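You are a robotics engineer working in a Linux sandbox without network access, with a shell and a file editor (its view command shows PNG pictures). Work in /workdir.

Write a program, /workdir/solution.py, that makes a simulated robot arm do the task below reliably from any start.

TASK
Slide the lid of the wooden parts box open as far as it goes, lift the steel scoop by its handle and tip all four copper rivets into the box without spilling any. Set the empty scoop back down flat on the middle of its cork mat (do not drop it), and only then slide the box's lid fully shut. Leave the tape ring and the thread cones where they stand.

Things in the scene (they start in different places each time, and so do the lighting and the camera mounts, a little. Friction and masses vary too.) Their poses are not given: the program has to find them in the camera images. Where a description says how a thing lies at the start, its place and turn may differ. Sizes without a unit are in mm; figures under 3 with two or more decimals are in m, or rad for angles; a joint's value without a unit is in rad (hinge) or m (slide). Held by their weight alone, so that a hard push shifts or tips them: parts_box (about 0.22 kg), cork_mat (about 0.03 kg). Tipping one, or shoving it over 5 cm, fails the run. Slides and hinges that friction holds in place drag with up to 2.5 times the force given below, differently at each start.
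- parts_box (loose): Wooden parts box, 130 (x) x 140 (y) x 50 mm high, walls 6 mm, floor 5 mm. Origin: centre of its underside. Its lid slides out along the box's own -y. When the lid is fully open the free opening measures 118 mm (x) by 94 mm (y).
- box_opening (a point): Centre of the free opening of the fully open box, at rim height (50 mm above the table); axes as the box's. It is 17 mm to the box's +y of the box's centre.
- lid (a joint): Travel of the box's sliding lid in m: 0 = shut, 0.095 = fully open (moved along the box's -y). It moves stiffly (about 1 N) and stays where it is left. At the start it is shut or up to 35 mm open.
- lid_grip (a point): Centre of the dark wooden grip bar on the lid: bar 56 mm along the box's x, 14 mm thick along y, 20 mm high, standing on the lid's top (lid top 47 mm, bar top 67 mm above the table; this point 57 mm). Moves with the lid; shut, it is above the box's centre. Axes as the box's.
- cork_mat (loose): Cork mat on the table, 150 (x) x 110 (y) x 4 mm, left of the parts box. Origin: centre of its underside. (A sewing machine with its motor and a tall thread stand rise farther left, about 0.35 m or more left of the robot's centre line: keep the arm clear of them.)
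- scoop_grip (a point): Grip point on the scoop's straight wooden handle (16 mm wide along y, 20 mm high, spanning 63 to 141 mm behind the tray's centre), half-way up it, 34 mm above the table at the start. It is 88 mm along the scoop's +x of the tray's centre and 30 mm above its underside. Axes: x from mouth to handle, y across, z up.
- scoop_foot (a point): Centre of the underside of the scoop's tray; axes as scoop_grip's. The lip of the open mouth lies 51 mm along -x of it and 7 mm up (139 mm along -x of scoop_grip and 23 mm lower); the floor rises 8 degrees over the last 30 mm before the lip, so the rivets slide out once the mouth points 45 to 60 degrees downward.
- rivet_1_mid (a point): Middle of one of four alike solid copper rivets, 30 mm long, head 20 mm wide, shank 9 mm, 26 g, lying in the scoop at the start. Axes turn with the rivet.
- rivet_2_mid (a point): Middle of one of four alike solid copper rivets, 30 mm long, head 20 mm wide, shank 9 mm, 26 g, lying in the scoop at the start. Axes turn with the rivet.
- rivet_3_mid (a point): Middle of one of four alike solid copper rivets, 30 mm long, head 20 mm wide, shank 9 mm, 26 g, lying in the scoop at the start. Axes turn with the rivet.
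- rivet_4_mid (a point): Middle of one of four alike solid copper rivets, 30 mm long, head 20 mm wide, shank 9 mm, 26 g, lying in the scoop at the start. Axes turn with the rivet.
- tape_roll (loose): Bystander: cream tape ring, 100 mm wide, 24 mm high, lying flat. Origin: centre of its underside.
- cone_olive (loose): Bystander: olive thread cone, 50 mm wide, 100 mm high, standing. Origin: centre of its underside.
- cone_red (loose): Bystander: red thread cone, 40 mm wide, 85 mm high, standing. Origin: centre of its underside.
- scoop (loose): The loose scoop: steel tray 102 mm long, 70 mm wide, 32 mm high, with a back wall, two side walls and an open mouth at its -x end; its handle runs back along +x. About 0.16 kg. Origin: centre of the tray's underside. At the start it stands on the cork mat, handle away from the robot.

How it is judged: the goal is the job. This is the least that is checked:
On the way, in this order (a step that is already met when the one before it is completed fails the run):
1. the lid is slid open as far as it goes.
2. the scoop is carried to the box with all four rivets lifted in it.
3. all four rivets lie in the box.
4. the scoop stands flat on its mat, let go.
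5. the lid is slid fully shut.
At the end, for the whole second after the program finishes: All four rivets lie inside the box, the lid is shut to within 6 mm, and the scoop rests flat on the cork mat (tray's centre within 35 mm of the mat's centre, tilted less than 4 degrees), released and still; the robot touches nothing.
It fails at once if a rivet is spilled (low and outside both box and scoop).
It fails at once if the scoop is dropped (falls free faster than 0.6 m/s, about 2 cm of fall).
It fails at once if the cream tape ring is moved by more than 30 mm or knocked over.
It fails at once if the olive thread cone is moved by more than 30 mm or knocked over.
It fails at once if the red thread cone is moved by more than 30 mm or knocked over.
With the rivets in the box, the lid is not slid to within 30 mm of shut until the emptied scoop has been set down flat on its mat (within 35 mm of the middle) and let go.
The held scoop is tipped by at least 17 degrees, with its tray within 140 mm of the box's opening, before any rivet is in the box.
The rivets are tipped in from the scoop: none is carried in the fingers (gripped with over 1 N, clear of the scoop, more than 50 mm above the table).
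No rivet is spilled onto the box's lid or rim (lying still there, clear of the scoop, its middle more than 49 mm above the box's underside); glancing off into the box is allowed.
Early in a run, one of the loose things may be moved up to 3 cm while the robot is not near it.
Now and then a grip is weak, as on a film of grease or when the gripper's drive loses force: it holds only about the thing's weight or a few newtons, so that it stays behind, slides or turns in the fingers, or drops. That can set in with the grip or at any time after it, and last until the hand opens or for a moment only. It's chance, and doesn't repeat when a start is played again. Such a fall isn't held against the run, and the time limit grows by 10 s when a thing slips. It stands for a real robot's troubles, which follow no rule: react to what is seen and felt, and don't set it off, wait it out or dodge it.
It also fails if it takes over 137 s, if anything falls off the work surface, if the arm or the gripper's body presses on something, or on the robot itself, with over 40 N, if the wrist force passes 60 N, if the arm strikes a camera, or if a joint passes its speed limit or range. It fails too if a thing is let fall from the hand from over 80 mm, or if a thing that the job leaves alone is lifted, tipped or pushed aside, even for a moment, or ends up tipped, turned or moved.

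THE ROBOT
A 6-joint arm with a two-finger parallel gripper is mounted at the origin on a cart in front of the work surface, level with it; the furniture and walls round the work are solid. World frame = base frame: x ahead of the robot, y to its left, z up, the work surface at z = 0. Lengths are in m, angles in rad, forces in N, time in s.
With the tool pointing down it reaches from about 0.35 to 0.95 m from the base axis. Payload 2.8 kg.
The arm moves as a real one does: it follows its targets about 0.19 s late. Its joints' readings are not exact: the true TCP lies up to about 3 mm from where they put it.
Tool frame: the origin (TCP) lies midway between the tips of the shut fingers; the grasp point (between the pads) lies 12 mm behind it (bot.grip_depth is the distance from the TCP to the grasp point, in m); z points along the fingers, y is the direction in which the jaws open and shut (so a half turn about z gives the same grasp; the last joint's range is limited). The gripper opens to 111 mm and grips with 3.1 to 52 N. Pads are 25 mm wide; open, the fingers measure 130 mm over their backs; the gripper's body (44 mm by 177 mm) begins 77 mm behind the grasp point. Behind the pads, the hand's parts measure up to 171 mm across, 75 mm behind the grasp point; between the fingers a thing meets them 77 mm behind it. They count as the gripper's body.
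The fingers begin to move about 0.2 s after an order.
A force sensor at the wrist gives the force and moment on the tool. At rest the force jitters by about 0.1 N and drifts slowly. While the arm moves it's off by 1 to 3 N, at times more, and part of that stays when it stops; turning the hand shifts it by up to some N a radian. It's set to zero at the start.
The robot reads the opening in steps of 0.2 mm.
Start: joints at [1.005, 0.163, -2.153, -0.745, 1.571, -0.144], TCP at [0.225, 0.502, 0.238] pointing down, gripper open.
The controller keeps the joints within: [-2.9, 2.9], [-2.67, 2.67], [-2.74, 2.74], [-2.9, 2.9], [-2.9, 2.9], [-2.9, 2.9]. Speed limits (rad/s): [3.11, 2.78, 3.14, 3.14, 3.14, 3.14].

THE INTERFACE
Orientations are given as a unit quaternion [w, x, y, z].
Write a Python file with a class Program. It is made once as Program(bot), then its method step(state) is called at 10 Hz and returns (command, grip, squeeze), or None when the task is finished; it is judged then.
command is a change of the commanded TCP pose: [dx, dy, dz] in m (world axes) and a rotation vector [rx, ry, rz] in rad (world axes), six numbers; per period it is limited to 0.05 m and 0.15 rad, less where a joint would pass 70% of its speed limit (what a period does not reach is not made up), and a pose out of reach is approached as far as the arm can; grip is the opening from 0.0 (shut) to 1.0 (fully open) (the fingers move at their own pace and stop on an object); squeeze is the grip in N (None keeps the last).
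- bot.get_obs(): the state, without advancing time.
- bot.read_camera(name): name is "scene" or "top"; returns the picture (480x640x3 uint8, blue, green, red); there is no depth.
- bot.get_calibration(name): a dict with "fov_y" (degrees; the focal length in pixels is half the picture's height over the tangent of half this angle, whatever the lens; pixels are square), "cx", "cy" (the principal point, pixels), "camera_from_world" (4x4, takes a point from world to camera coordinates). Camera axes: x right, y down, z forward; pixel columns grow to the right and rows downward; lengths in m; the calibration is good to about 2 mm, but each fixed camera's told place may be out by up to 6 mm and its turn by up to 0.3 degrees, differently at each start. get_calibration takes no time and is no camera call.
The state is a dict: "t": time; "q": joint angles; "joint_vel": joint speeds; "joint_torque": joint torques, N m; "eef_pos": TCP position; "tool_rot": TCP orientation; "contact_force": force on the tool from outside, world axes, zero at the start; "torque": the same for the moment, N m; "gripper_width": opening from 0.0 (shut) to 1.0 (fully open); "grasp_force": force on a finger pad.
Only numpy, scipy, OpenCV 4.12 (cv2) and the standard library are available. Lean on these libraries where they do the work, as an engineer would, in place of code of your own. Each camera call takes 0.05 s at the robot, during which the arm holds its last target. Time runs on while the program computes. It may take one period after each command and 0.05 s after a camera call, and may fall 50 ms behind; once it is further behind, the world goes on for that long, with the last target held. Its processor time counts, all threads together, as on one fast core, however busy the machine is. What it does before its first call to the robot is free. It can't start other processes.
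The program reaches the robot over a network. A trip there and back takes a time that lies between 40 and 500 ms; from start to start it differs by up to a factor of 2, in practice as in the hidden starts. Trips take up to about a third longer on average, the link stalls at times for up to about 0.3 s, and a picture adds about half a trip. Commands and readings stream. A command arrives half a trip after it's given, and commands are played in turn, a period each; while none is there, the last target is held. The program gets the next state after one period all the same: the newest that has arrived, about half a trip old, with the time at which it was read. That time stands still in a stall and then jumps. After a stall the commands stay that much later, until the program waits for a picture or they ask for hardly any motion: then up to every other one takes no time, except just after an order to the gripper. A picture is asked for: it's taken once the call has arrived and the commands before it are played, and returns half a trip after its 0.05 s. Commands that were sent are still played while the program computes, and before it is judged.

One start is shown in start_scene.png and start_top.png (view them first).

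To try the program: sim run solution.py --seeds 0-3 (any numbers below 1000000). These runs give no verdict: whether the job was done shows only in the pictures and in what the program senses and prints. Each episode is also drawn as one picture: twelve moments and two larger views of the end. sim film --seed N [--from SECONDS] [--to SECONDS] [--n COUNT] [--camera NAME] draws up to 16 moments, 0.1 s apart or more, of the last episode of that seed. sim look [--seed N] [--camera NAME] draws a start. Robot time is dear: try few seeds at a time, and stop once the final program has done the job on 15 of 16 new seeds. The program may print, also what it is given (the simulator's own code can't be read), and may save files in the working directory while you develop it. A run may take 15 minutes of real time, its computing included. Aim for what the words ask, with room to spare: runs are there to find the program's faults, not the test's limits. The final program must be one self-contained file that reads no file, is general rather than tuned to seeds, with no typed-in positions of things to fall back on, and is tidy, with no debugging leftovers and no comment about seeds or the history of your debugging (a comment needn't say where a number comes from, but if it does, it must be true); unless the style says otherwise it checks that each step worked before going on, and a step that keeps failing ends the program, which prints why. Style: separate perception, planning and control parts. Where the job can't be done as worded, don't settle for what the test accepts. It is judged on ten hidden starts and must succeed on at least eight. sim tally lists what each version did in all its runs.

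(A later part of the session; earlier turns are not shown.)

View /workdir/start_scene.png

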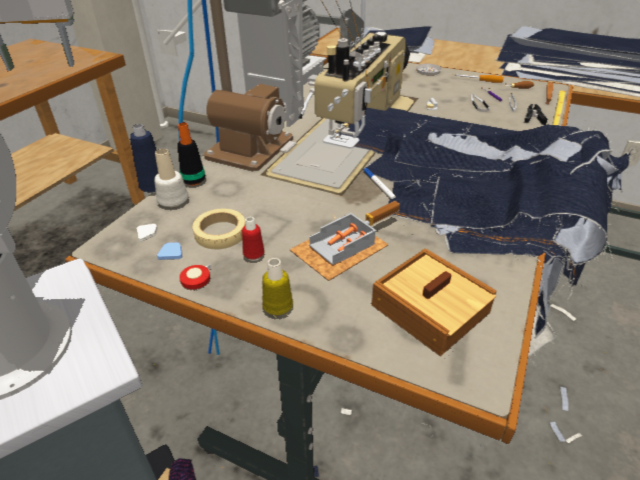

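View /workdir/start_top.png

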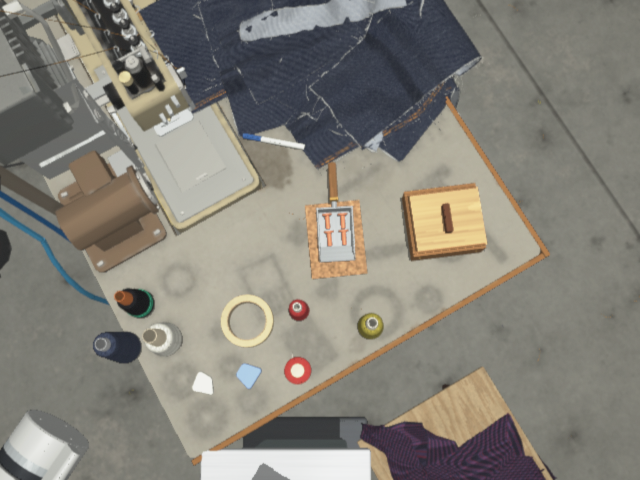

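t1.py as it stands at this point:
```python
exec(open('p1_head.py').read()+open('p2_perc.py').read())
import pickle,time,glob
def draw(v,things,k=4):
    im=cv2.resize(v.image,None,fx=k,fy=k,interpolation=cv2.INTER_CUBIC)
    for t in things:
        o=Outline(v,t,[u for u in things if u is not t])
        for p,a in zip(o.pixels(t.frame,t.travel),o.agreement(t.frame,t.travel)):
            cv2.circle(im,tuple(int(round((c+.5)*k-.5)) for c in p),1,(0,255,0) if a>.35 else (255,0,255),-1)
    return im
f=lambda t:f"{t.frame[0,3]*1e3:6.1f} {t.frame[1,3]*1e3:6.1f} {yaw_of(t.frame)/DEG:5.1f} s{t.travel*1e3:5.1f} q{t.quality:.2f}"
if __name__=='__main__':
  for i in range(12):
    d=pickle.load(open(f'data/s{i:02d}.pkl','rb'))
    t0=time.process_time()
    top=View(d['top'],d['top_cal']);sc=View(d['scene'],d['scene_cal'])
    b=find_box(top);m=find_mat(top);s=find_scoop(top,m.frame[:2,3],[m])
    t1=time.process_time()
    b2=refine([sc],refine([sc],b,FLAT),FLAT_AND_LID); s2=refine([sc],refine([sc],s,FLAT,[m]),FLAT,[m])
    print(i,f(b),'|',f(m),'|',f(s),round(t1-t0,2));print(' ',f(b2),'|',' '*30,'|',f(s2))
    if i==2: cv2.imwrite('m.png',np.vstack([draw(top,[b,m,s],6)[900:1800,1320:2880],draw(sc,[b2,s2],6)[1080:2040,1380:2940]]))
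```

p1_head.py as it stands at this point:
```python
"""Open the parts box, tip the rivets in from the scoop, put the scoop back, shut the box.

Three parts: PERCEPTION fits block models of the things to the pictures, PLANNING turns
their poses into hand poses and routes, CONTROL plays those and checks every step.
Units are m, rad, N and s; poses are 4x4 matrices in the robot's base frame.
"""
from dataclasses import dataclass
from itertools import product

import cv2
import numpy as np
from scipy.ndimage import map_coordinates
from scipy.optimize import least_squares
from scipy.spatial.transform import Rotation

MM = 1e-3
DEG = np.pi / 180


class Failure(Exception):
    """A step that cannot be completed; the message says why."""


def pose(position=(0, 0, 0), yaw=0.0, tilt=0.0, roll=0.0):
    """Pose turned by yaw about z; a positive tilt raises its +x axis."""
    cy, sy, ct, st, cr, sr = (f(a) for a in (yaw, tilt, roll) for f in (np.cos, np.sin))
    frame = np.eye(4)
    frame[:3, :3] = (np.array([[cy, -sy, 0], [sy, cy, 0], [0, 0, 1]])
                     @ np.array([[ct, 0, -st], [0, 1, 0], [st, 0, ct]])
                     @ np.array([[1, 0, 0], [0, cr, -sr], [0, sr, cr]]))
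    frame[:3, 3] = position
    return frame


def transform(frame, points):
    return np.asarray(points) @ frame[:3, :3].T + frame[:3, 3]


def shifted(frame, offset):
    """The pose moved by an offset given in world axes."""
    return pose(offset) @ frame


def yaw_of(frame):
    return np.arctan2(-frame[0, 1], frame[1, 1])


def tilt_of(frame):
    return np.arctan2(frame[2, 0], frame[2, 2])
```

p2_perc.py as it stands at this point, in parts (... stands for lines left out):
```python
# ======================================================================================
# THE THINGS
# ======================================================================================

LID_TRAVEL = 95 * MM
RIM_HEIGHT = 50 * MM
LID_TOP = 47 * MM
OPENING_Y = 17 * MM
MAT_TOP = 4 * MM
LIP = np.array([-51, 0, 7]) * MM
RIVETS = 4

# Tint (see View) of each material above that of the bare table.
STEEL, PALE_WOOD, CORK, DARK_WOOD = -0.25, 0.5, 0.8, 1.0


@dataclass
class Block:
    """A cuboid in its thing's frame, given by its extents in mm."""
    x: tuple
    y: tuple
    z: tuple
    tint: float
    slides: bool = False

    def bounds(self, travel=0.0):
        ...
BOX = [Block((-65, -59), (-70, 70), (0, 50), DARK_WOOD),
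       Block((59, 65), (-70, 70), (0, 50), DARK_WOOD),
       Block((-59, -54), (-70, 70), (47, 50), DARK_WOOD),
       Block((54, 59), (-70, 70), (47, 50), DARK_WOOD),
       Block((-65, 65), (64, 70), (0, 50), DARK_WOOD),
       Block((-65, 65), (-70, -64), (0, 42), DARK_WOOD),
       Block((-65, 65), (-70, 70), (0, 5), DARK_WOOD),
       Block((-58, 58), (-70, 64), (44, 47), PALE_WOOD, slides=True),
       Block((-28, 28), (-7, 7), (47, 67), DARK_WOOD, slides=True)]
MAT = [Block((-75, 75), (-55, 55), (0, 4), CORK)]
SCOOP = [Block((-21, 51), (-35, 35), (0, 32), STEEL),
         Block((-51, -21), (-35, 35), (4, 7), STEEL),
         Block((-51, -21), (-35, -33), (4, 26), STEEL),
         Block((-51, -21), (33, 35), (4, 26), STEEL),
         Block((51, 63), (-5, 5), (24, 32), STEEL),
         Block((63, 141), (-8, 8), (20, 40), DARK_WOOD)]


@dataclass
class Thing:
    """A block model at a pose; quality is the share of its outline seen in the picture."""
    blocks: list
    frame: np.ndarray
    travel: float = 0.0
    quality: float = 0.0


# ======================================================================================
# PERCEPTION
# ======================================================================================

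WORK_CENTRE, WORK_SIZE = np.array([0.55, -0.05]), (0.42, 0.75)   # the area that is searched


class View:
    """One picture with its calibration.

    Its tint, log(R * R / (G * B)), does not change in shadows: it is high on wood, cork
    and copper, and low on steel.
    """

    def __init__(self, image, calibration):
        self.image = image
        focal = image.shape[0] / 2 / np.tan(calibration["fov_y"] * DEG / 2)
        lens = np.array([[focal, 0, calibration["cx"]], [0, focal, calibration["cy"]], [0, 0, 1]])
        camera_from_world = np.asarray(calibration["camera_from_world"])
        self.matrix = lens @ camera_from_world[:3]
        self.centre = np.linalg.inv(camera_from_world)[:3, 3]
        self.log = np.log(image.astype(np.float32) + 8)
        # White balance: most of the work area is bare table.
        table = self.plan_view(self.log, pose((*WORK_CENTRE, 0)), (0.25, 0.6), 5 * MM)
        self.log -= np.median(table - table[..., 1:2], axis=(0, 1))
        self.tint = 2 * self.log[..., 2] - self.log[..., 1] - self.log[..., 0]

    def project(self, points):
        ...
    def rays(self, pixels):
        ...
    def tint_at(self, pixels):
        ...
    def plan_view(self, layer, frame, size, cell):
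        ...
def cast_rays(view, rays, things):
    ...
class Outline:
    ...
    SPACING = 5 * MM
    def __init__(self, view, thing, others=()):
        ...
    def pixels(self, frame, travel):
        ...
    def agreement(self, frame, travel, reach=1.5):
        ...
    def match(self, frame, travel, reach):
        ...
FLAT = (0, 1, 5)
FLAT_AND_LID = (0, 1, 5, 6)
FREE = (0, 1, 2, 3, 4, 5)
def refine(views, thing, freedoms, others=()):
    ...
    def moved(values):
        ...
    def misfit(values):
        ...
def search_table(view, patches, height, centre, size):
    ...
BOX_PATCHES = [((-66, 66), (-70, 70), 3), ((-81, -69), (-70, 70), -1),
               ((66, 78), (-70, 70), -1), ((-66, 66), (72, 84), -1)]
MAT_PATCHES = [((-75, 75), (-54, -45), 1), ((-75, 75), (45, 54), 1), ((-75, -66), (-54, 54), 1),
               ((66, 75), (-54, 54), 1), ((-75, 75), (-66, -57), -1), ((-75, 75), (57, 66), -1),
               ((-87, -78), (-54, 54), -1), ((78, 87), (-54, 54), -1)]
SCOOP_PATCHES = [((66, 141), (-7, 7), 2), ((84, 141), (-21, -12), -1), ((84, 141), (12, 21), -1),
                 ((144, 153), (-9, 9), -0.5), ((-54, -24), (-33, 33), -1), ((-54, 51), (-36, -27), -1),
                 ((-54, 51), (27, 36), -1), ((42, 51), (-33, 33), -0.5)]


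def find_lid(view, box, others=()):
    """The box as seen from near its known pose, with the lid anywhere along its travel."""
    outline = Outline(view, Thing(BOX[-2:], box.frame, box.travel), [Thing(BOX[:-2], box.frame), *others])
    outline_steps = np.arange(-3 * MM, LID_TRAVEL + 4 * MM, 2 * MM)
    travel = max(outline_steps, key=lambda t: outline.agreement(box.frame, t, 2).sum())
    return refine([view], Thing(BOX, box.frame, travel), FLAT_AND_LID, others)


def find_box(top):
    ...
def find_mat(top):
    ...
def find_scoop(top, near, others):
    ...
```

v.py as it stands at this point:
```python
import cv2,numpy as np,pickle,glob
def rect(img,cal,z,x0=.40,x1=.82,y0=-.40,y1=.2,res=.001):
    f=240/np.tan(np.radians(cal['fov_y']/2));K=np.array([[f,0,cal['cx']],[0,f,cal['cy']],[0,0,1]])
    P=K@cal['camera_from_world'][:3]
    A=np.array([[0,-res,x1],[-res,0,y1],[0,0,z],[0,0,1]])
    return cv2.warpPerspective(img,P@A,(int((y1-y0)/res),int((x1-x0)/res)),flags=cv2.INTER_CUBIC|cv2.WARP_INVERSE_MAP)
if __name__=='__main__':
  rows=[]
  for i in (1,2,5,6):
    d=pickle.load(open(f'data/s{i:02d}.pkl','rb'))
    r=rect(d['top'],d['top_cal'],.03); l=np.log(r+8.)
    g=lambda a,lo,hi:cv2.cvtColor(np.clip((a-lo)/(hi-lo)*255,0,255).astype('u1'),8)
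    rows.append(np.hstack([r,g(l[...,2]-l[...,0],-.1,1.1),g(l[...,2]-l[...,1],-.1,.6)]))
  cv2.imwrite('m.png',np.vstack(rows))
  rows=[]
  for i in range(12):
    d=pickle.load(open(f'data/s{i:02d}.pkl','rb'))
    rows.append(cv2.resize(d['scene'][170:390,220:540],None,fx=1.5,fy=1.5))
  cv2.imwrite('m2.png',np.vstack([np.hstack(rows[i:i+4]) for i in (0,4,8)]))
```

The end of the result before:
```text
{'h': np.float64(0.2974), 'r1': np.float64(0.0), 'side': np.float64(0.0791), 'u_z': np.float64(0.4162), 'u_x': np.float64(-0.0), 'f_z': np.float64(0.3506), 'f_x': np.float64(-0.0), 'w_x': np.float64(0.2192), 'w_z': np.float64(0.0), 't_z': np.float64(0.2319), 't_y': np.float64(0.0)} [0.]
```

```bash
cd /workdir; cat > kin2.py <<'E'
exec(open('p1_head.py').read())
def ik(T):
    z=T[:3,2];W=T[:3,3]-.2319*z;r=np.hypot(*W[:2]);q1=np.arctan2(W[1],W[0])-np.arcsin(.0791/r)
    e=np.array([np.cos(q1),np.sin(q1),0]);n=np.array([-e[1],e[0],0]);w=np.cross(z,n);w/=np.linalg.norm(w)
    J=W-.2192*w;a,b=J@e,J[2]-.2974;d=np.hypot(a,b)
    el=np.arccos(np.clip((d*d-.4162**2-.3506**2)/(2*.4162*.3506),-1,1))
    q2=np.arctan2(a,b)-np.arctan2(.3506*np.sin(el),.4162+.3506*np.cos(el))
    q4=np.arctan2(-w[2],w@e)+np.pi/2-q2-el
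    return J,d,np.array([q1,q2,-el,q4,np.arcsin(z@n)])
np.set_printoptions(precision=2,suppress=True)
for lean in(25,35):
  H=pose((.085,0,.030),0,-lean*DEG)@pose((0,0,-.0115),roll=np.pi)
  for t in(0,65,75):
    o=[]
    for x,y,yw in product((.49,.64),(-.14,-.34),(-18,18)):
        J,d,q=ik(pose((x,y,0),yw*DEG)@pose((.012,.017,.06),0,t*DEG)@pose((.051,0,-.007))@H);o.append([*J,d,*q])
    print(lean,t,np.min(o,0),np.max(o,0))
E
python3 kin2.py
```

```text
25 0 [ 0.51 -0.3   0.35  0.51 -0.6   0.69 -1.68 -0.43 -0.29] [ 0.7  -0.01  0.38  0.76 -0.15  1.37 -0.22  0.41  0.  ]
25 65 [ 0.23 -0.22  0.22  0.23 -0.88  0.61 -2.56 -2.49 -0.  ] [ 0.42 -0.03  0.3   0.46 -0.31  0.91 -1.86 -1.55  0.64]
25 75 [ 0.2  -0.24  0.17  0.21 -0.97  0.69 -2.61 -2.89 -0.  ] [ 0.39 -0.02  0.27  0.45 -0.31  1.1  -1.91 -1.78  0.83]
35 0 [ 0.56 -0.32  0.37  0.56 -0.59  0.75 -1.5  -0.17 -0.39] [ 0.75 -0.01  0.39  0.82 -0.13  1.46 -0.    0.71  0.  ]
35 65 [ 0.25 -0.22  0.27  0.24 -0.82  0.51 -2.53 -2.1  -0.  ] [ 0.43 -0.03  0.33  0.47 -0.31  0.8  -1.85 -1.33  0.47]
35 75 [ 0.21 -0.23  0.23  0.21 -0.92  0.56 -2.62 -2.57 -0.  ] [ 0.4  -0.02  0.31  0.44 -0.31  0.89 -1.94 -1.55  0.65]
```

```bash
cd /workdir; python3 - <<'E'
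s=open('p1_head.py').read()
s=s.replace("from dataclasses import dataclass","from dataclasses import dataclass, replace")
s=s.replace("from scipy.ndimage import map_coordinates\n","from scipy.ndimage import map_coordinates, uniform_filter1d\n")
s=s.replace('''def yaw_of(frame):''','''def gap_between(a, b):
    """Distance and angle between two poses."""
    return (np.linalg.norm(a[:3, 3] - b[:3, 3]),
            Rotation.from_matrix(a[:3, :3] @ b[:3, :3].T).magnitude())


def yaw_of(frame):''')
open('p1_head.py','w').write(s)
s=open('p2_perc.py').read()
s=s.replace('''

@dataclass
class Thing:''','''HAND = [Block((-13, 13), (-18, 18), (-88, 0), STEEL),
        Block((-23, 23), (-89, 89), (-170, -88), STEEL)]


@dataclass
class Thing:''')
s=s.replace('''    quality: float = 0.0

''','''    quality: float = 0.0

    @property
    def place(self):
        return self.frame[:2, 3]


@dataclass
class Bystander:
    """An upright cylinder to keep clear of."""
    place: np.ndarray
    radius: float
    height: float


@dataclass
class Survey:
    """Everything on the table, as seen with the arm out of the way."""
    box: Thing
    mat: Thing
    scoop: Thing
    bystanders: list
    loaded: bool

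''',1)
s=s.replace("def __init__(self, image, calibration):","def __init__(self, image, calibration, offset=(0, 0, 0)):")
s=s.replace('np.asarray(calibration["camera_from_world"])','calibration["camera_from_world"] @ np.linalg.inv(pose(offset))')
i=s.index("def find_lid(")
s=s[:i]+'''def best_guess(view, thing, guesses, others=()):
    """Of some (pose, lid travel) guesses close to the thing's own, the one that fits best."""
    outline = Outline(view, thing, others)
    frame, travel = max(guesses, key=lambda guess: outline.agreement(*guess, reach=2).sum())
    return Thing(thing.blocks, frame, travel)


def track_box(view, box, others=()):
    """The box, if it has at most been dragged along the lid's track, and its lid's travel."""
    drags = [(box.frame @ pose((0, y, 0)), box.travel - y) for y in np.arange(-36, 37, 3) * MM]
    drags += [(frame, box.travel) for frame, _ in drags]
    box = refine([view], best_guess(view, box, drags, others), FLAT, others)
    return find_lid(view, box, others)


def find_lid(view, box, others=()):
    """Refine a box whose body is roughly known; the lid may be anywhere along its travel."""
    lid, body = Thing(BOX[-2:], box.frame, box.travel), Thing(BOX[:-2], box.frame)
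    travels = [(box.frame, travel) for travel in np.arange(-2 * MM, LID_TRAVEL + 3 * MM, 2 * MM)]
    lid = best_guess(view, lid, travels, [body, *others])
    return refine([view], Thing(BOX, box.frame, lid.travel), FLAT_AND_LID, others)


def find_box(top):
    place, yaw = search_table(top, BOX_PATCHES, RIM_HEIGHT, WORK_CENTRE, WORK_SIZE)
    body = refine([top], Thing(BOX[:-2], pose((*place, 0), yaw)), FLAT)
    return find_lid(top, replace(body, travel=LID_TRAVEL / 2))


def find_mat(top):
    place, yaw = search_table(top, MAT_PATCHES, MAT_TOP, WORK_CENTRE, WORK_SIZE)
    return refine([top], Thing(MAT, pose((*place, 0), yaw)), FLAT)


def find_scoop(top, near, others):
    """The scoop standing flat within a few cm of a point."""
    place, yaw = search_table(top, SCOOP_PATCHES, 36 * MM, near, (0.14, 0.14))
    return refine([top], Thing(SCOOP, pose((*place, MAT_TOP), yaw)), FLAT, others)


def track_held_scoop(view, expected, pivot, others):
    """The scoop in the fingers; it may have swung about the pivot, or slid along its handle."""
    scoop = refine([view], Thing(SCOOP, expected), IN_HAND, others)
    if scoop.quality > 0.7:
        return scoop
    swings = []
    for swing in np.arange(-12, 85, 4) * DEG:
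        swung = expected @ pose(pivot, tilt=swing) @ pose(-pivot)
        slides = [(swung @ pose((-x * MM, 0, z * MM)), 0) for x in range(-5, 50, 5) for z in (-8, -4, 0, 4)]
        guess = best_guess(view, Thing(SCOOP, swung), slides, others)
        swings.append((Outline(view, guess, others).agreement(guess.frame, 0, reach=2).mean(), guess))
    swings.sort(key=lambda swing: -swing[0])
    fits = [refine([view], guess, IN_HAND, others) for _, guess in swings[:3]]
    return max([scoop, *fits], key=lambda fit: fit.quality)


def holds_rivets(view, scoop):
    """Whether copper shows within the tray's outline."""
    corners = np.array(list(product((-45, 45), (-27, 27), (6, 14)))) * MM
    hull = cv2.convexHull(view.project(transform(scoop.frame, corners)).round().astype(np.int32))
    inside = cv2.fillConvexPoly(np.zeros(view.tint.shape, np.uint8), hull, 1) > 0
    return np.count_nonzero(view.tint[inside] > 0.5) > 15


def find_bystanders(top, box, mat):
    """The cones (any strongly red or olive blob counts as one) and the tape ring."""
    cell = 3 * MM
    corner = WORK_CENTRE - np.array(WORK_SIZE) / 2

    def colours(height):
        blue, green, red = cv2.split(top.plan_view(top.log, pose((*WORK_CENTRE, height)), WORK_SIZE, cell))
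        return red - green, green - blue

    found = []
    redness, yellowness = colours(30 * MM)
    for mask, radius, height in (((redness > 0.6) & (yellowness < 0.15), 20, 85),
                                 ((yellowness > 0.55) & (redness < 0.15), 25, 100)):
        _, _, stats, centres = cv2.connectedComponentsWithStats(mask.astype(np.uint8))
        for area, centre in zip(stats[1:, cv2.CC_STAT_AREA], centres[1:]):
            place = corner + centre[::-1] * cell
            on_box = footprint_distance(box, place[None])[0] == 0
            if area * cell ** 2 > (20 * MM) ** 2 and not on_box:
                found.append(Bystander(place, radius * MM, height * MM))

    radii = np.hypot(*np.mgrid[-20:21, -20:21]) * cell
    band, beside = (radii > 41 * MM) & (radii < 49 * MM), (radii < 33 * MM) | (radii > 54 * MM)
    ring = (band / band.sum() - beside / beside.sum()).astype(np.float32)
    cream = np.clip(colours(20 * MM)[1], 0, 0.15)
    cells = corner + np.indices(cream.shape).reshape(2, -1).T * cell
    for thing in (box, mat):
        cream[footprint_distance(thing, cells).reshape(cream.shape) < 5 * MM] = 0
    _, _, _, centre = cv2.minMaxLoc(cv2.filter2D(cream, -1, ring))
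    return found + [Bystander(corner + np.array(centre[::-1]) * cell, 50 * MM, 24 * MM)]


class Eyes:
    """Both cameras, with the offsets that bring them into line with the robot."""

    GOOD = 0.7   # least quality of a fit that is acted on

    def __init__(self, bot):
        self.bot = bot
        self.offsets = {"top": np.zeros(3), "scene": np.zeros(3)}

    def view(self, name):
        return View(self.bot.read_camera(name), self.bot.get_calibration(name), self.offsets[name])

    def reconcile(self):
        """Split the cameras' disagreement on the box between them; False if it moved meanwhile."""
        first, scene, second = self.view("top"), self.view("scene"), self.view("top")
        above = find_box(first)
        again = refine([second], above, FLAT)
        aside = track_box(scene, refine([scene], above, FLAT))
        if (min(above.quality, again.quality, aside.quality) < self.GOOD
                or gap_between(above.frame, again.frame)[0] > 1.5 * MM):
            return False
        disagreement = aside.frame[:3, 3] - above.frame[:3, 3]
        self.offsets["top"] += disagreement / 2
        self.offsets["scene"] -= disagreement / 2
        return True

    def anchor(self, box, seen_y, hand):
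        """Correct both cameras, given that the hand is centred on seen_y along the box's y."""
        axis = box.frame[:3, 1]
        error = axis * (axis @ (hand[:3, 3] - box.frame[:3, 3]) - seen_y)
        for offset in self.offsets.values():
            offset += error
        return replace(box, frame=shifted(box.frame, error))

    def survey(self, scoop_near=None):
        """A Survey, or None if something is not seen well enough."""
        top = self.view("top")
        box, mat = find_box(top), find_mat(top)
        scoop = find_scoop(top, mat.place if scoop_near is None else scoop_near, [mat, box])
        mat = refine([top], mat, FLAT, [scoop])
        if min(box.quality, mat.quality, scoop.quality) < self.GOOD:
            return None
        return Survey(box, mat, scoop, find_bystanders(top, box, mat), holds_rivets(top, scoop))


'''
s=s.replace("FREE = (0","IN_HAND = (0, 2, 4)\nFREE = (0")
s=s.replace('''

# ======================================================================================
# PERCEPTION''','''

def footprint_distance(thing, places):
    """Distance in plan from each place to a thing that stands flat (0 within it)."""
    local = transform(np.linalg.inv(thing.frame), np.column_stack([places, np.zeros(len(places))]))[:, :2]
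    bounds = np.array([block.bounds(thing.travel)[:, :2] for block in thing.blocks])
    nearest = np.clip(local[:, None], bounds[:, 0], bounds[:, 1])
    return np.linalg.norm(local[:, None] - nearest, axis=2).min(axis=1)


# ======================================================================================
# PERCEPTION''')
open('p2_perc.py','w').write(s)
E
cat > p3_plan.py <<'E'
# ======================================================================================
# PLANNING
# ======================================================================================

DOWN = pose(roll=np.pi)                                  # the tool pointing down
LOOKOUT = pose((0.37, 0.22, 0.2), yaw=0.4) @ DOWN        # hides nothing from the cameras
CLEAR_HEIGHT = 0.14                                      # finger tips above everything loose
HANDLE_GRIP = np.array([85, 0, 30]) * MM                 # in the scoop's frame
POUR_TILT = 66 * DEG
CARRY_HEIGHT = 18 * MM
LOAD_CLEARANCE = 15 * MM


def at_height(frame, height):
    return shifted(frame, (0, 0, height - frame[2, 3]))


def over_box(box, y, height):
    """The hand upright over the box's centre line, its jaws along the lid's track."""
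    return box.frame @ pose((0, y, height)) @ DOWN


def wrist_margin(hand):
    """How far the wrist joint stays from the arm's full stretch and from the cones' tops."""
    shoulder, side, reach, wrist_link, tool = 0.297, 0.079, 0.767, 0.219, 0.232
    axis = hand[:3, 2]
    flange = hand[:3, 3] - tool * axis
    heading = np.arctan2(flange[1], flange[0]) - np.arcsin(side / np.hypot(*flange[:2]))
    link = np.cross(axis, [-np.sin(heading), np.cos(heading), 0])
    joint = flange - wrist_link * link / np.linalg.norm(link)
    stretch = np.hypot(joint[:2] @ [np.cos(heading), np.sin(heading)], joint[2] - shoulder)
    return min(reach - stretch, joint[2] - 0.18)


def pouring(box, tilt):
    """The scoop tipped about its lip, which stays just above the middle of the opening."""
    lip_x = np.interp(tilt, [0, POUR_TILT], [0, 16 * MM])
    lip_z = RIM_HEIGHT + np.interp(tilt, [0, 30 * DEG], [LOAD_CLEARANCE + LIP[2], 9 * MM])
    return box.frame @ pose((lip_x, OPENING_Y, lip_z), tilt=tilt) @ pose(-LIP)


def choose_grasp(scoop, box, grip_depth):
    """The hand's pose in the scoop's frame.

    The hand leans back over the handle: upright, it would swing the arm's long wrist link
    down among the cones when the scoop is tipped.
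    """
    grasps = [pose(HANDLE_GRIP, tilt=-lean * DEG) @ DOWN @ pose((0, 0, grip_depth)) for lean in range(15, 36, 5)]
    stations = [scoop.frame, pouring(box, 0), pouring(box, POUR_TILT)]
    return max(grasps, key=lambda grasp: min(wrist_margin(station @ grasp) for station in stations))


def on_mat(mat):
    return mat.frame @ pose((0, 0, MAT_TOP))


def carry_route(start, goal, survey):
    """Level scoop poses from above start to above goal, as low as the things in the way allow.

    The route bows round a cone where that is cheaper than passing over it.
    """
    share = np.linspace(0, 1, 41)
    outline = np.array([(x, y, 0) for x in np.linspace(-51, 51, 7) for y in (-35, 0, 35)]
                       + [(x, y, 0) for x in np.linspace(65, 141, 5) for y in (-18, 18)]) * MM
    yaws = yaw_of(start) + share * (yaw_of(goal) - yaw_of(start))
    line = start[:2, 3] + np.outer(share, goal[:2, 3] - start[:2, 3])
    routes = []
    for bow in np.arange(-0.06, 0.121, 0.02):
        places = line + np.outer(np.sin(np.pi * share) ** 0.5, [bow, 0])
        frames = [pose((*place, 0), yaw) for place, yaw in zip(places, yaws)]
        points = np.vstack([transform(frame, outline)[:, :2] for frame in frames])
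        needed = np.where(footprint_distance(Thing(BOX[:-2], survey.box.frame), points) < 20 * MM,
                          RIM_HEIGHT + LOAD_CLEARANCE, CARRY_HEIGHT)
        for other in survey.bystanders:
            near = np.linalg.norm(points - other.place, axis=1) < other.radius + 20 * MM
            needed[near] = np.maximum(needed[near], other.height + LOAD_CLEARANCE + 5 * MM)
        needed = needed.reshape(len(share), -1).max(axis=1)
        distances = np.linalg.norm(places[:, None] - places, axis=2)
        heights = (needed - 2 * distances).max(axis=1)
        cost = abs(bow) + 10 * max(heights.max() - RIM_HEIGHT - LOAD_CLEARANCE, 0)
        routes.append((cost, [at_height(frame, height) for frame, height in zip(frames, heights)]))
    return min(routes, key=lambda route: route[0])[1]


def resting_on_lip(flat, tilt):
    """The scoop tipped about its lip from a flat pose, still touching the ground."""
    tipped = flat @ pose(LIP, tilt=tilt) @ pose(-LIP)
    lowest = transform(tipped, np.array([(-51, 0, 4), (-21, 0, 0)]) * MM)[:, 2].min()
    return shifted(tipped, (0, 0, flat[2, 3] - lowest))


def schedule(waypoints, speed, turn_speed, ramp):
    """One pose per period along the waypoints; speeding up and turning corners takes ramp periods."""
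    first = Rotation.from_matrix(waypoints[0][:3, :3])
    turns = Rotation.from_matrix([frame[:3, :3] for frame in waypoints]) * first.inv()
    track = np.column_stack([[frame[:3, 3] for frame in waypoints], turns.as_rotvec()])
    steps = np.diff(track, axis=0)
    spans = np.maximum(np.linalg.norm(steps[:, :3], axis=1) / speed, np.linalg.norm(steps[:, 3:], axis=1) / turn_speed)
    times = np.concatenate([[0], np.cumsum(spans + 1e-9)])
    ticks = np.linspace(0, times[-1], int(np.ceil(times[-1] / PERIOD)) + 1)
    samples = np.column_stack([np.interp(ticks, times, column) for column in track.T])
    samples = uniform_filter1d(np.pad(samples, ((ramp // 2,) * 2, (0, 0)), mode="edge"), ramp, axis=0, mode="nearest")
    frames = np.tile(np.eye(4), (len(samples), 1, 1))
    frames[:, :3, :3] = (Rotation.from_rotvec(samples[:, 3:]) * first).as_matrix()
    frames[:, :3, 3] = samples[:, :3]
    return frames[1:]


E
sed -i 's/^DEG = np.pi \/ 180$/DEG = np.pi \/ 180\nPERIOD = 0.1/; s/np.sin(np.pi \* share) \*\* 0.5/np.sqrt(4 * share * (1 - share))/' p1_head.py p3_plan.py
cat > p4_ctrl.py <<'E'
# ======================================================================================
# CONTROL
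# Motions are generators that yield once per period.
# ======================================================================================

FULL_OPENING = 111 * MM
FINGERS = 19 * MM          # both fingers' thickness together
APPROACH_OPENING = 50 * MM


class Blocked(Exception):
    """The hand has met something that it should not have."""


class Slipped(Exception):
    """The scoop has moved in the fingers."""


class Arm:
    """Streams targets to the robot and reads its senses."""

    def __init__(self):
        self.state = self.hand = self.target = self.sent = None
        self.opening, self.squeeze = APPROACH_OPENING, 20.0

    def sense(self, state):
        self.state = state
        self.hand = pose(state["eef_pos"])
        self.hand[:3, :3] = Rotation.from_quat(np.roll(state["tool_rot"], -1)).as_matrix()
        if self.sent is None:
            self.target = self.sent = self.hand

    def command(self):
        turn = Rotation.from_matrix(self.target[:3, :3] @ self.sent[:3, :3].T).as_rotvec()
        change = np.concatenate([self.target[:3, 3] - self.sent[:3, 3], turn])
        self.sent = self.target
        return change, self.opening / FULL_OPENING, self.squeeze

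    @property
    def width(self):
        return self.state["gripper_width"] * FULL_OPENING

    @property
    def force(self):
        return np.asarray(self.state["contact_force"])

    @property
    def moment(self):
        """The wrist's moment about the axis on which the jaws shut."""
        return self.state["torque"] @ self.hand[:3, 1]

    def wait(self, periods):
        for _ in range(periods):
            yield

    def move(self, waypoints, speed=0.35, turn_speed=0.8, ramp=7, limit=None, watch=None):
        """Pass through the waypoints; raises Blocked above a force limit, and calls watch each period."""
        for self.target in schedule([self.target, *waypoints], speed, turn_speed, ramp):
            yield
            self.guard(limit, watch)

    def guard(self, limit, watch):
        if limit and np.linalg.norm(self.force) > limit:
            raise Blocked
        if watch:
            watch()

    def settle(self, limit=None, watch=None):
        """Wait until the arm, which lags its targets, is seen to stand still; True if on target."""
        still, last_time = 0, self.state["t"]
        for _ in range(30):
            yield
            self.guard(limit, watch)
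            if self.state["t"] == last_time:
                continue
            last_time = self.state["t"]
            still = still + 1 if np.abs(self.state["joint_vel"]).max() < 0.03 else 0
            distance, angle = gap_between(self.hand, self.target)
            if still and distance < 2 * MM and angle < 0.5 * DEG:
                return True
            if still >= 8:
                break
        return False

    def reach(self, waypoints, **options):
        """Move through free space and make sure of having arrived."""
        yield from self.move(waypoints, **options)
        for _ in range(3):
            if (yield from self.settle(options.get("limit"), options.get("watch"))):
                return
            self.target = self.sent = self.hand
            yield from self.move(waypoints[-1:], **options)
        raise Failure("the arm does not reach its target")

    def set_fingers(self, opening, squeeze=None):
        """Order an opening and wait until the fingers have stopped."""
        self.opening, self.squeeze = opening, squeeze or self.squeeze
        start, widths, last_time = self.width, [], None
        for _ in range(25):
            yield
            if self.state["t"] != last_time:
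                last_time = self.state["t"]
                widths.append(self.width)
            moved = abs(self.width - start) > MM
            if abs(self.width - opening) < MM or moved and len(widths) > 2 and np.ptp(widths[-3:]) < 0.5 * MM:
                return

    def rise(self):
        yield from self.move([at_height(self.target, max(CLEAR_HEIGHT, self.target[2, 3]))])

    def transit(self, goal):
        """Go up, over and down to a pose above the things."""
        height = self.target[2, 3]
        yield from self.move([at_height(self.target, max(CLEAR_HEIGHT + 0.02, height)), goal], speed=0.4)


class Job:
    """The steps of the task; each is checked, and tried again if it has not worked."""

    ATTEMPTS = 4

    def __init__(self, bot, arm):
        self.arm, self.eyes, self.grip_depth = arm, Eyes(bot), bot.grip_depth
        self.scoop_place = None
        self.survey = None

    def run(self):
        if not any(self.eyes.reconcile() for _ in range(self.ATTEMPTS)):
            raise Failure("the box is not seen clearly")
        self.take_survey()
        yield from self.until(self.lid_is_open, self.open_lid, "the lid does not open fully")
        yield from self.until(self.scoop_is_done, self.work_scoop, "the scoop is not back on its mat, empty")
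        yield from self.until(self.lid_is_shut, self.shut_lid, "the lid does not shut")

    def until(self, done, step, complaint):
        for attempt in range(self.ATTEMPTS):
            try:
                yield from step(attempt)
            except Blocked:
                self.note("the hand met something")
                yield from self.let_go()
                yield from self.look()
            if done():
                return
            self.note(f"not yet: {complaint}")
        raise Failure(complaint)

    def note(self, text):
        print(f"{self.arm.state['t']:5.1f} s: {text}")

    # ---- looking -----------------------------------------------------------------------

    def take_survey(self):
        for _ in range(self.ATTEMPTS):
            self.survey = self.eyes.survey(self.scoop_place)
            if self.survey:
                return
        raise Failure("the box, the mat or the scoop cannot be found")

    def look(self):
        yield from self.arm.transit(LOOKOUT)
        yield from self.arm.wait(1)
        self.take_survey()

    def hover(self, name, hand_pose):
        """Go above a surveyed thing; if it has been moved since, survey again."""
        for _ in range(self.ATTEMPTS):
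            thing = getattr(self.survey, name)
            goal = hand_pose(thing)
            yield from self.arm.transit(at_height(goal, CLEAR_HEIGHT))
            yield from self.arm.wait(2)
            others = [self.survey.mat, Thing(HAND, self.arm.target)]
            seen = refine([self.eyes.view("scene")], thing, FLAT, others)
            distance, angle = gap_between(seen.frame, thing.frame)
            if seen.quality > 0.6 and distance < 7 * MM and angle < 3 * DEG:
                return goal
            self.note(f"the {name} is not where it was")
            yield from self.look()
        raise Failure(f"the {name} does not stay in place")

    def let_go(self):
        yield from self.arm.set_fingers(APPROACH_OPENING)

    # ---- the lid -----------------------------------------------------------------------

    def lid_is_open(self):
        return self.survey.box.travel > LID_TRAVEL - 2 * MM

    def lid_is_shut(self):
        return self.survey.box.travel < 2.5 * MM

    def open_lid(self, attempt):
        """Slide the lid until the fingers fit into the gap, then spread them in it."""
        if self.survey.box.travel < 42 * MM:
            box = yield from self.slide_lid(48 * MM, attempt)
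        else:
            yield from self.hover("box", lambda box: over_box(box, 64 * MM - box.travel / 2, CLEAR_HEIGHT))
            box = self.survey.box
        spread_at = (yield from self.spread_lid(box)) if box.travel > 38 * MM else None
        yield from self.look()
        if spread_at is not None and self.lid_is_open():
            self.eyes.anchor(self.survey.box, OPENING_Y, spread_at)
            self.take_survey()

    def shut_lid(self, attempt):
        yield from self.slide_lid(-4 * MM, attempt)
        yield from self.look()

    def slide_lid(self, goal, attempt):
        """Slide the lid by its bar, in stages, and return the box as last seen.

        The lid may drag harder than the box does on the table, so the box is held down.
        The pads pinch the bar lightly and sink along it all the way: their friction gives
        a steady downward force, which a rigid grip on this stiff arm would not.
        """
        arm, top, bottom = self.arm, 61 * MM, 52 * MM
        arm.opening = APPROACH_OPENING
        start = yield from self.hover("box", lambda box: over_box(box, -box.travel, top))
        yield from arm.reach([start], speed=0.12, ramp=5, limit=15)
        yield from arm.set_fingers(0, squeeze=5 + 2 * attempt)
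        box = self.survey.box
        if abs(arm.width - 14 * MM) < 3 * MM:
            box = track_box(self.eyes.view("scene"), box, [Thing(HAND, arm.hand)])
            box = origin = self.eyes.anchor(box, -box.travel, arm.hand)
            stages = int(np.ceil(abs(goal - box.travel) / (26 * MM)))
            heights = np.linspace(top, bottom, stages + 1)
            for travel, height, next_height in zip(np.linspace(box.travel, goal, stages + 1)[1:], heights, heights[1:]):
                press = at_height(arm.target, height - 0.8 * MM)
                yield from arm.move([press], speed=0.004, ramp=1, limit=25)
                yield from arm.move([over_box(origin, -travel, next_height)], speed=0.03, ramp=3, limit=25)
                yield from arm.wait(4)
                box = track_box(self.eyes.view("scene"), replace(box, travel=travel), [Thing(HAND, arm.target)])
                if box.quality < 0.5 or gap_between(box.frame, origin.frame)[0] > 8 * MM:
                    self.note("the box moves with its lid")
                    break
        yield from arm.set_fingers(34 * MM)
        return box

    def spread_lid(self, box):
        """Push the lid away from the back wall with the fingers' backs, which leaves the box be.

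        Returns the hand's pose if the fingers have stalled at the opening's full width.
        """
        arm, wall, full, depth, above = self.arm, 64 * MM, 94 * MM, 35 * MM, 85 * MM
        gap = min(box.travel, full)
        yield from arm.move([at_height(arm.target, above)], speed=0.15, ramp=3)
        arm.opening, arm.squeeze = 0, 12
        yield from arm.move([over_box(box, wall - gap / 2, above)], speed=0.2, ramp=5)
        yield from arm.reach([over_box(box, wall - gap / 2, depth)], speed=0.07, ramp=5, limit=10)
        arm.opening = gap - FINGERS - 4 * MM
        yield from arm.wait(2)
        for arm.target in schedule([arm.target, over_box(box, wall - full / 2, depth)], 0.018, 1, 3):
            centre = transform(np.linalg.inv(box.frame), arm.target[:3, 3])[1]
            arm.opening = 2 * (wall - centre) - FINGERS - 4 * MM
            yield
        yield from arm.settle()
        yield from arm.set_fingers(full - FINGERS + 8 * MM)
        stalled, hand = abs(arm.width + FINGERS - full) < 3 * MM, arm.hand
        arm.opening = APPROACH_OPENING
        yield from arm.wait(4)
        return hand if stalled else None

    # ---- the scoop ---------------------------------------------------------------------

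    def scoop_is_done(self):
        survey = self.survey
        return not survey.loaded and np.linalg.norm(survey.scoop.place - survey.mat.place) < 20 * MM

    def work_scoop(self, attempt):
        """Pick the scoop up, empty it if it holds rivets, and put it on its mat."""
        arm = self.arm
        arm.opening = APPROACH_OPENING
        grasp = choose_grasp(self.survey.scoop, self.survey.box, self.grip_depth)
        start = yield from self.hover("scoop", lambda scoop: scoop.frame @ grasp)
        yield from arm.reach([start], speed=0.12, ramp=5, limit=15)
        hold = Hold(arm, self.eyes, self.survey, grasp)
        yield from arm.set_fingers(0, squeeze=50)
        if abs(arm.width - 16 * MM) < 3 * MM:
            yield from hold.deliver()
            self.scoop_place = hold.scoop[:2, 3]
        yield from self.let_go()
        yield from self.look()


class Hold:
    """Handling of the scoop from the moment it is gripped until it stands again."""

    def __init__(self, arm, eyes, survey, grasp):
        self.arm, self.eyes, self.survey, self.grasp = arm, eyes, survey, grasp
        self.tare = arm.moment
        self.weight_moment = None

    @property
    def scoop(self):
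        """Where the scoop is, if it has not moved in the fingers."""
        return self.arm.target @ np.linalg.inv(self.grasp)

    def move(self, frames, **options):
        yield from self.arm.move([frame @ self.grasp for frame in frames], **options)

    def see(self):
        others = [self.survey.box, self.survey.mat, Thing(HAND, self.arm.target)]
        view = self.eyes.view("scene")
        return view, track_held_scoop(view, self.scoop, HANDLE_GRIP, others)

    def deliver(self):
        arm, box, home = self.arm, self.survey.box, on_mat(self.survey.mat)
        yield from self.move([shifted(self.scoop, (0, 0, CARRY_HEIGHT - MAT_TOP))], speed=0.04, ramp=3)
        yield from arm.settle()
        self.see()
        if self.survey.loaded:
            yield from self.move(carry_route(self.scoop, pouring(box, 0), self.survey), speed=0.14, ramp=5)
            yield from arm.settle()
            self.see()
            tilts = np.linspace(0, POUR_TILT, 23)
            yield from self.move([pouring(box, tilt) for tilt in tilts], turn_speed=0.35, ramp=5)
            yield from arm.wait(8)
            self.see()
            yield from self.move([pouring(box, tilt) for tilt in tilts[::-1]], turn_speed=0.6, ramp=5)
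            yield from arm.settle()
            self.see()
        yield from self.move(carry_route(self.scoop, home, self.survey), speed=0.18, ramp=5)
        yield from self.set_down(home)

    def set_down(self, flat):
        arm = self.arm
        yield from self.move([shifted(flat, (0, 0, 8 * MM))], speed=0.06, ramp=3)
        yield from arm.settle()
        hanging = arm.moment - self.tare
        for height in np.arange(0.5, -10, -1.5) * MM:
            yield from self.move([shifted(flat, (0, 0, height))], speed=0.012, ramp=3)
            yield from arm.wait(8)
            if (arm.moment - self.tare) / hanging < 0.5:
                return


class Program:
    def __init__(self, bot):
        self.arm = Arm()
        self.job = Job(bot, self.arm)
        self.steps = self.job.run()

    def step(self, state):
        self.arm.sense(state)
        try:
            next(self.steps)
        except StopIteration:
            self.job.note("done")
            return None
        except Failure as failure:
            self.job.note(f"stopped: {failure}")
            return None
        return self.arm.command()
E
cat > devtail.py <<'E'

# ---------------- development harness ----------------
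import pickle, time, traceback
_P=Program; LOG=[]; PICS=[]; NOW=[0,'']
_f=lambda t:f"{t.frame[0,3]*1e3:.1f} {t.frame[1,3]*1e3:.1f} {t.frame[2,3]*1e3:.1f} y{yaw_of(t.frame)/DEG:.1f} t{tilt_of(t.frame)/DEG:.1f} s{t.travel*1e3:.1f} q{t.quality:.2f}"
def _wrap(name,extra=lambda a,r:''):
    g=globals()[name]
    def w(*a,**k):
        r=g(*a,**k); print(f"  {NOW[0]:.1f} {name} {_f(r)} {extra(a,r)}"); return r
    globals()[name]=w
_wrap('track_box');_wrap('track_held_scoop',lambda a,r:'rel %s %.1f riv %d'%(np.round((np.linalg.inv(a[1])@r.frame)[:3,3]*1e3,1),tilt_of(np.linalg.inv(a[1])@r.frame)/DEG,holds_rivets(a[0],r)))
_sv=Eyes.survey
def _s(self,*a):
    r=_sv(self,*a)
    print(f"  {NOW[0]:.1f} survey",r and f"box {_f(r.box)} | mat {_f(r.mat)} | scoop {_f(r.scoop)} L{int(r.loaded)} off {np.round(self.offsets['top'][:2]*1e3,1)}");return r
Eyes.survey=_s
class Program(_P):
    def __init__(s,bot):
        super().__init__(bot); ev=s.job.eyes.view
        s.tag='%.3f'%abs(bot.get_calibration('top')['camera_from_world'][0,3]*1e3); print('tag',s.tag)
        def view(n):
            v=ev(n);PICS.append((f'{NOW[0]:.1f}',n,v.image,bot.get_calibration(n),s.arm.target.copy(),s.job.eyes.offsets[n].copy()));return v
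        s.job.eyes.view=view
    def step(s,st):
        NOW[0]=st['t']
        try:r=super().step(st)
        except Exception: traceback.print_exc(); print(traceback.format_exc()); r=None
        g=s.steps;n=[]
        while g is not None and g.gi_frame is not None:n.append(g.gi_code.co_name);g=g.gi_yieldfrom
        n=[x for x in n if x not in('run','until','move')];NOW[1]='.'.join(x[:5] for x in n[-2:])
        LOG.append((NOW[1],dict(st),s.arm.target.copy()))
        if r is None:pickle.dump((LOG,PICS),open(f'/workdir/data/r{s.tag}.pkl','wb'))
        else:r=inject(s,n,r)
        return r
def inject(s,n,r):return r
E
cat > b.sh <<'E'
cat p1_head.py p2_perc.py p3_plan.py p4_ctrl.py > solution.py; cat solution.py devtail.py > dev.py
E
sh b.sh; sed -i 's/{ph\[:7\]:7s}/{ph:12s}/' pl.py
cat > t3.py <<'E'
exec(open('solution.py').read())
import pickle,time
class B:
    def read_camera(s,n):return d[n]
    def get_calibration(s,n):return d[n+'_cal']
for i in range(12):
    d=pickle.load(open(f'data/s{i:02d}.pkl','rb'));e=Eyes(B());t=time.time()
    ok=e.reconcile();s=e.survey();g=choose_grasp(s.scoop,s.box,.0115);r=carry_route(s.scoop.frame,pouring(s.box,0),s)
    print(ok,np.round(e.offsets['top']*1e3),s.loaded,[(np.round(b.place*1e3).tolist(),int(b.height*1e3)) for b in s.bystanders],round(np.arcsin(g[0,2])/DEG),np.round([x[2,3]*1e3 for x in r[::5]]),round((r[20][0,3]-(r[0][0,3]+r[40][0,3])/2)*1e3),round(time.time()-t,2))
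E
python3 t3.py
```

```text
True [-1.  1.  0.] True [([376.0, -40.0], 85), ([364.0, -134.0], 100), ([379.0, 121.0], 24)] -35 [18. 18. 18. 18. 65. 65. 65. 65. 65.] 0 0.42
True [ 3. -4.  0.] True [([357.0, -70.0], 85), ([357.0, -148.0], 100), ([409.0, 85.0], 24)] -35 [18. 18. 21. 65. 65. 65. 65. 65. 65.] 0 0.43
True [-4.  1.  0.] True [([366.0, -29.0], 85), ([387.0, -145.0], 100), ([502.0, 163.0], 24)] -35 [18. 18. 18. 28. 65. 65. 65. 65. 65.] 0 0.39
True [2. 1. 0.] True [([377.0, -56.0], 85), ([380.0, -164.0], 100), ([364.0, 127.0], 24)] -35 [18. 18. 18. 28. 65. 65. 65. 65. 65.] 0 0.42
True [ 2. -1.  0.] True [([368.0, -41.0], 85), ([368.0, -114.0], 100), ([361.0, 118.0], 24)] -35 [18. 18. 18. 18. 65. 65. 65. 65. 65.] 0 0.39
True [-1.  4.  0.] True [([387.0, -54.0], 85), ([359.0, -130.0], 100), ([379.0, 88.0], 24)] -30 [18. 18. 18. 18. 41. 65. 65. 65. 65.] 0 0.4
True [-3.  0.  0.] True [([387.0, -21.0], 85), ([368.0, -147.0], 100), ([367.0, 121.0], 24)] -30 [18. 18. 18. 18. 65. 65. 65. 65. 65.] 0 0.43
True [3. 1. 0.] True [([396.0, -16.0], 85), ([368.0, -101.0], 100), ([376.0, 97.0], 24)] -35 [18. 18. 18. 18. 65. 65. 65. 65. 65.] 0 0.42
True [2. 4. 0.] True [([379.0, 127.0], 24)] -30 [18. 18. 18. 18. 20. 65. 65. 65. 65.] 0 0.33
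True [-4.  2.  0.] True [([381.0, -30.0], 85), ([356.0, -145.0], 100), ([388.0, 130.0], 24)] -35 [18. 18. 18. 32. 65. 65. 65. 65. 65.] 0 0.39
True [ 1. -2.  0.] True [([383.0, -28.0], 85), ([357.0, -159.0], 100), ([355.0, 115.0], 24)] -30 [18. 18. 18. 18. 24. 65. 65. 65. 65.] 0 0.41
True [2. 1. 0.] True [([373.0, 109.0], 24)] -35 [18. 18. 18. 18. 65. 65. 65. 65. 65.] 0 0.38
```

```bash
cd /workdir; cat > t4.py <<'E'
exec(open('solution.py').read())
import pickle
for i in range(12):
    d=pickle.load(open(f'data/s{i:02d}.pkl','rb'));top=View(d['top'],d['top_cal'])
    b,g,r=cv2.split(top.plan_view(top.log,pose((*WORK_CENTRE,.03)),WORK_SIZE,.003))
    R=r-g;Y=g-b
    a=(R-Y)[:60,60:150];o=(Y-R)[:30,60:150]
    print(i,np.round([np.sort(a.ravel())[-60],np.sort(o.ravel())[-100]],2),np.round([np.percentile((R-Y)[60:120],99.9),np.percentile((Y-R)[40:120],99.9)],2))
E
python3 t4.py
```

```text
0 [0.78 0.47] [0.21 0.14]
1 [0.78 0.4 ] [0.2  0.16]
2 [0.77 0.46] [0.22 0.16]
3 [0.83 0.44] [0.19 0.24]
4 [0.85 0.48] [0.19 0.19]
5 [0.77 0.47] [0.21 0.14]
6 [0.82 0.46] [0.17 0.14]
7 [0.84 0.46] [0.22 0.23]
8 [0.44 0.24] [0.16 0.21]
9 [0.78 0.46] [0.18 0.17]
10 [0.76 0.42] [0.21 0.14]
11 [0.53 0.3 ] [0.2  0.15]
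```

```bash
cd /workdir; python3 - <<'E'
s=open('p2_perc.py').read()
i=s.index("def find_bystanders(");j=s.index("class Eyes")
s=s[:i]+'''def find_bystanders(top, box, mat):
    """The two cones and the tape ring; from above, each is a ring of its own colour."""
    cell, plane = 3 * MM, pose((*WORK_CENTRE, 25 * MM))
    blue, green, red = cv2.split(top.plan_view(top.log, plane, WORK_SIZE, cell))
    cells = WORK_CENTRE - np.array(WORK_SIZE) / 2 + np.indices(red.shape).reshape(2, -1).T * cell
    free = (footprint_distance(box, cells) > 6 * MM) & (footprint_distance(mat, cells) > 0)
    radii = np.hypot(*np.mgrid[-20:21, -20:21]) * cell / MM
    found = []
    for colour, full, inner, outer, height in ((red + blue - 2 * green, 0.8, 8, 20, 85),      # red
                                               (2 * green - red - blue, 0.5, 10, 25, 100),    # olive
                                               (green - blue, 0.15, 40, 50, 24)):             # cream
        band, beside = (radii > inner) & (radii < outer), (radii > outer + 4) & (radii < outer + 10)
        ring = (band / band.sum() - beside / beside.sum()).astype(np.float32)
        layer = np.clip(colour, 0, full) * free.reshape(red.shape)
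        place = cells[np.argmax(cv2.filter2D(layer, -1, ring, borderType=cv2.BORDER_CONSTANT))]
        found.append(Bystander(place, outer * MM, height * MM))
        free &= np.linalg.norm(cells - place, axis=1) > (outer + 4) * MM
    return found


'''+s[j:]
open('p2_perc.py','w').write(s)
E
sh b.sh; python3 t3.py; sim run dev.py --seeds 2
```

```text
True [-1.  1.  0.] True [([379.0, -38.0], 85), ([364.0, -137.0], 100), ([379.0, 121.0], 24)] -35 [18. 18. 18. 18. 65. 65. 65. 65. 65.] 0 0.38
True [ 3. -4.  0.] True [([358.0, -68.0], 85), ([358.0, -149.0], 100), ([406.0, 85.0], 24)] -35 [18. 18. 21. 65. 65. 65. 65. 65. 65.] 0 0.36
True [-4.  1.  0.] True [([370.0, -29.0], 85), ([388.0, -152.0], 100), ([502.0, 163.0], 24)] -35 [18. 18. 18. 28. 65. 65. 65. 65. 65.] 0 0.36
True [2. 1. 0.] True [([379.0, -56.0], 85), ([382.0, -164.0], 100), ([364.0, 127.0], 24)] -35 [18. 18. 18. 28. 65. 65. 65. 65. 65.] 0 0.36
True [ 2. -1.  0.] True [([370.0, -41.0], 85), ([370.0, -116.0], 100), ([361.0, 118.0], 24)] -35 [18. 18. 18. 18. 65. 65. 65. 65. 65.] 0 0.34
True [-1.  4.  0.] True [([391.0, -53.0], 85), ([361.0, -131.0], 100), ([379.0, 88.0], 24)] -30 [18. 18. 18. 18. 41. 65. 65. 65. 65.] 0 0.36
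True [-3.  0.  0.] True [([391.0, -20.0], 85), ([370.0, -149.0], 100), ([367.0, 118.0], 24)] -30 [18. 18. 18. 18. 65. 65. 65. 65. 65.] 0 0.41
True [3. 1. 0.] True [([400.0, -14.0], 85), ([370.0, -101.0], 100), ([376.0, 97.0], 24)] -35 [18. 18. 18. 18. 65. 65. 65. 65. 65.] 0 0.39
True [2. 4. 0.] True [([397.0, 10.0], 85), ([400.0, -128.0], 100), ([379.0, 127.0], 24)] -30 [18. 18. 18. 18. 20. 65. 65. 65. 65.] 0 0.37
True [-4.  2.  0.] True [([385.0, -29.0], 85), ([358.0, -146.0], 100), ([388.0, 130.0], 24)] -35 [18. 18. 18. 32. 65. 65. 65. 65. 65.] 0 0.37
True [ 1. -2.  0.] True [([388.0, -26.0], 85), ([358.0, -164.0], 100), ([355.0, 115.0], 24)] -30 [18. 18. 18. 18. 24. 65. 65. 65. 65.] 0 0.36
True [2. 1. 0.] True [([508.0, -86.0], 85), ([391.0, -107.0], 100), ([373.0, 109.0], 24)] -35 [18. 18. 18. 18. 26. 65. 65. 65. 65.] 80 0.36
seed 2: ran (86.24 s, 1.74 s of it while the program computed)
  peaks (forces smoothed over 0.04 s; joint_speed as a share of its limit): {'wrist_N': 12.57, 'joint_speed': 0.35}
  printed:
    tag 67.862
      0.0 track_box 541.6 -203.7 0.0 y-10.2 t0.0 s27.2 q0.95 
      0.0 survey box 545.9 -205.0 0.0 y-10.0 t0.0 s26.6 q0.98 | mat 498.1 26.1 0.0 y0.4 t0.0 s0.0 q0.99 | scoop 505.5 31.9 4.0 y6.8 t0.0 s0.0 q0.97 L1 off [-4.3  1.4]
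      5.0 s: the box is not where it was
      7.5 survey box 560.7 -194.9 0.0 y-10.0 t0.0 s26.6 q0.98 | mat 498.1 26.1 0.0 y0.4 t0.0 s0.0 q0.99 | scoop 505.5 31.9 4.0 y6.8 t0.0 s0.0 q0.97 L1 off [-4.3  1.4]
      13.4 track_box 561.7 -190.3 0.0 y-10.2 t0.0 s27.4 q0.97 
      15.7 track_box 557.5 -199.8 0.0 y-10.6 t0.0 s39.2 q0.97 
      25.7 survey box 557.2 -198.0 0.0 y-10.8 t0.0 s95.4 q0.98 | mat 497.5 22.7 0.0 y0.4 t0.0 s0.0 q0.99 | scoop 504.9 28.5 4.0 y6.8 t0.0 s0.0 q0.97 L1 off [-4.9 -2.1]
      32.9 track_held_scoop 504.8 28.5 18.6 y6.8 t2.3 s0.0 q0.93 rel [-0.1 -0.   0.6] 2.3 riv 1
      36.5 track_held_scoop 610.3 -190.8 66.0 y-10.8 t2.3 s0.0 q0.73 rel [-0.2 -0.   1. ] 2.3 riv 1
      41.5 track_held_scoop 606.5 -190.0 102.9 y-10.8 t66.6 s0.0 q0.72 rel [ 1.7  0.  -3.4] 0.6 riv 0
      45.2 track_held_scoop 609.4 -190.6 64.9 y-10.8 t2.4 s0.0 q0.72 rel [-1.  -0.  -0.1] 2.4 riv 0
      53.4 survey box 557.1 -198.0 0.0 y-10.8 t0.0 s95.4 q0.98 | mat 497.5 22.7 0.0 y0.3 t0.0 s0.0 q1.00 | scoop 497.5 24.9 4.0 y0.6 t0.0 s0.0 q0.97 L0 off [-4.9 -2.1]
      59.6 track_box 557.6 -198.1 0.0 y-11.2 t0.0 s95.1 q0.93 
      62.0 track_box 558.0 -196.7 0.0 y-12.0 t0.0 s77.0 q0.92 
      64.3 track_box 558.3 -195.9 0.0 y-12.1 t0.0 s53.0 q0.93 
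      66.8 track_box 559.1 -193.4 0.0 y-11.9 t0.0 s30.8 q0.94 
      69.1 track_box 559.4 -191.3 0.0 y-11.9 t0.0 s7.5 q0.97 
      72.6 survey box 559.5 -191.8 0.0 y-11.3 t0.0 s6.1 q0.98 | mat 497.5 22.9 0.0 y0.3 t0.0 s0.0 q1.00 | scoop 497.6 25.1 4.0 y0.6 t0.0 s0.0 q0.97 L0 off [-4.9 -1.9]
     72.6 s: not yet: the lid does not shut
      78.6 track_box 559.7 -189.7 0.0 y-11.5 t0.0 s7.4 q0.96 
      80.5 track_box 560.4 -190.8 0.0 y-11.5 t0.0 s1.4 q0.95 
      83.9 survey box 560.5 -190.9 0.0 y-11.0 t0.0 s0.9 q0.98 | mat 497.4 22.5 0.0 y0.4 t0.0 s0.0 q1.00 | scoop 497.5 24.7 4.0 y0.6 t0.0 s0.0 q0.97 L0 off [-5.  -2.3]
     83.9 s: done
seed 2 drawn, picture: /workdir/pics/film_14_2.png
1 run
```

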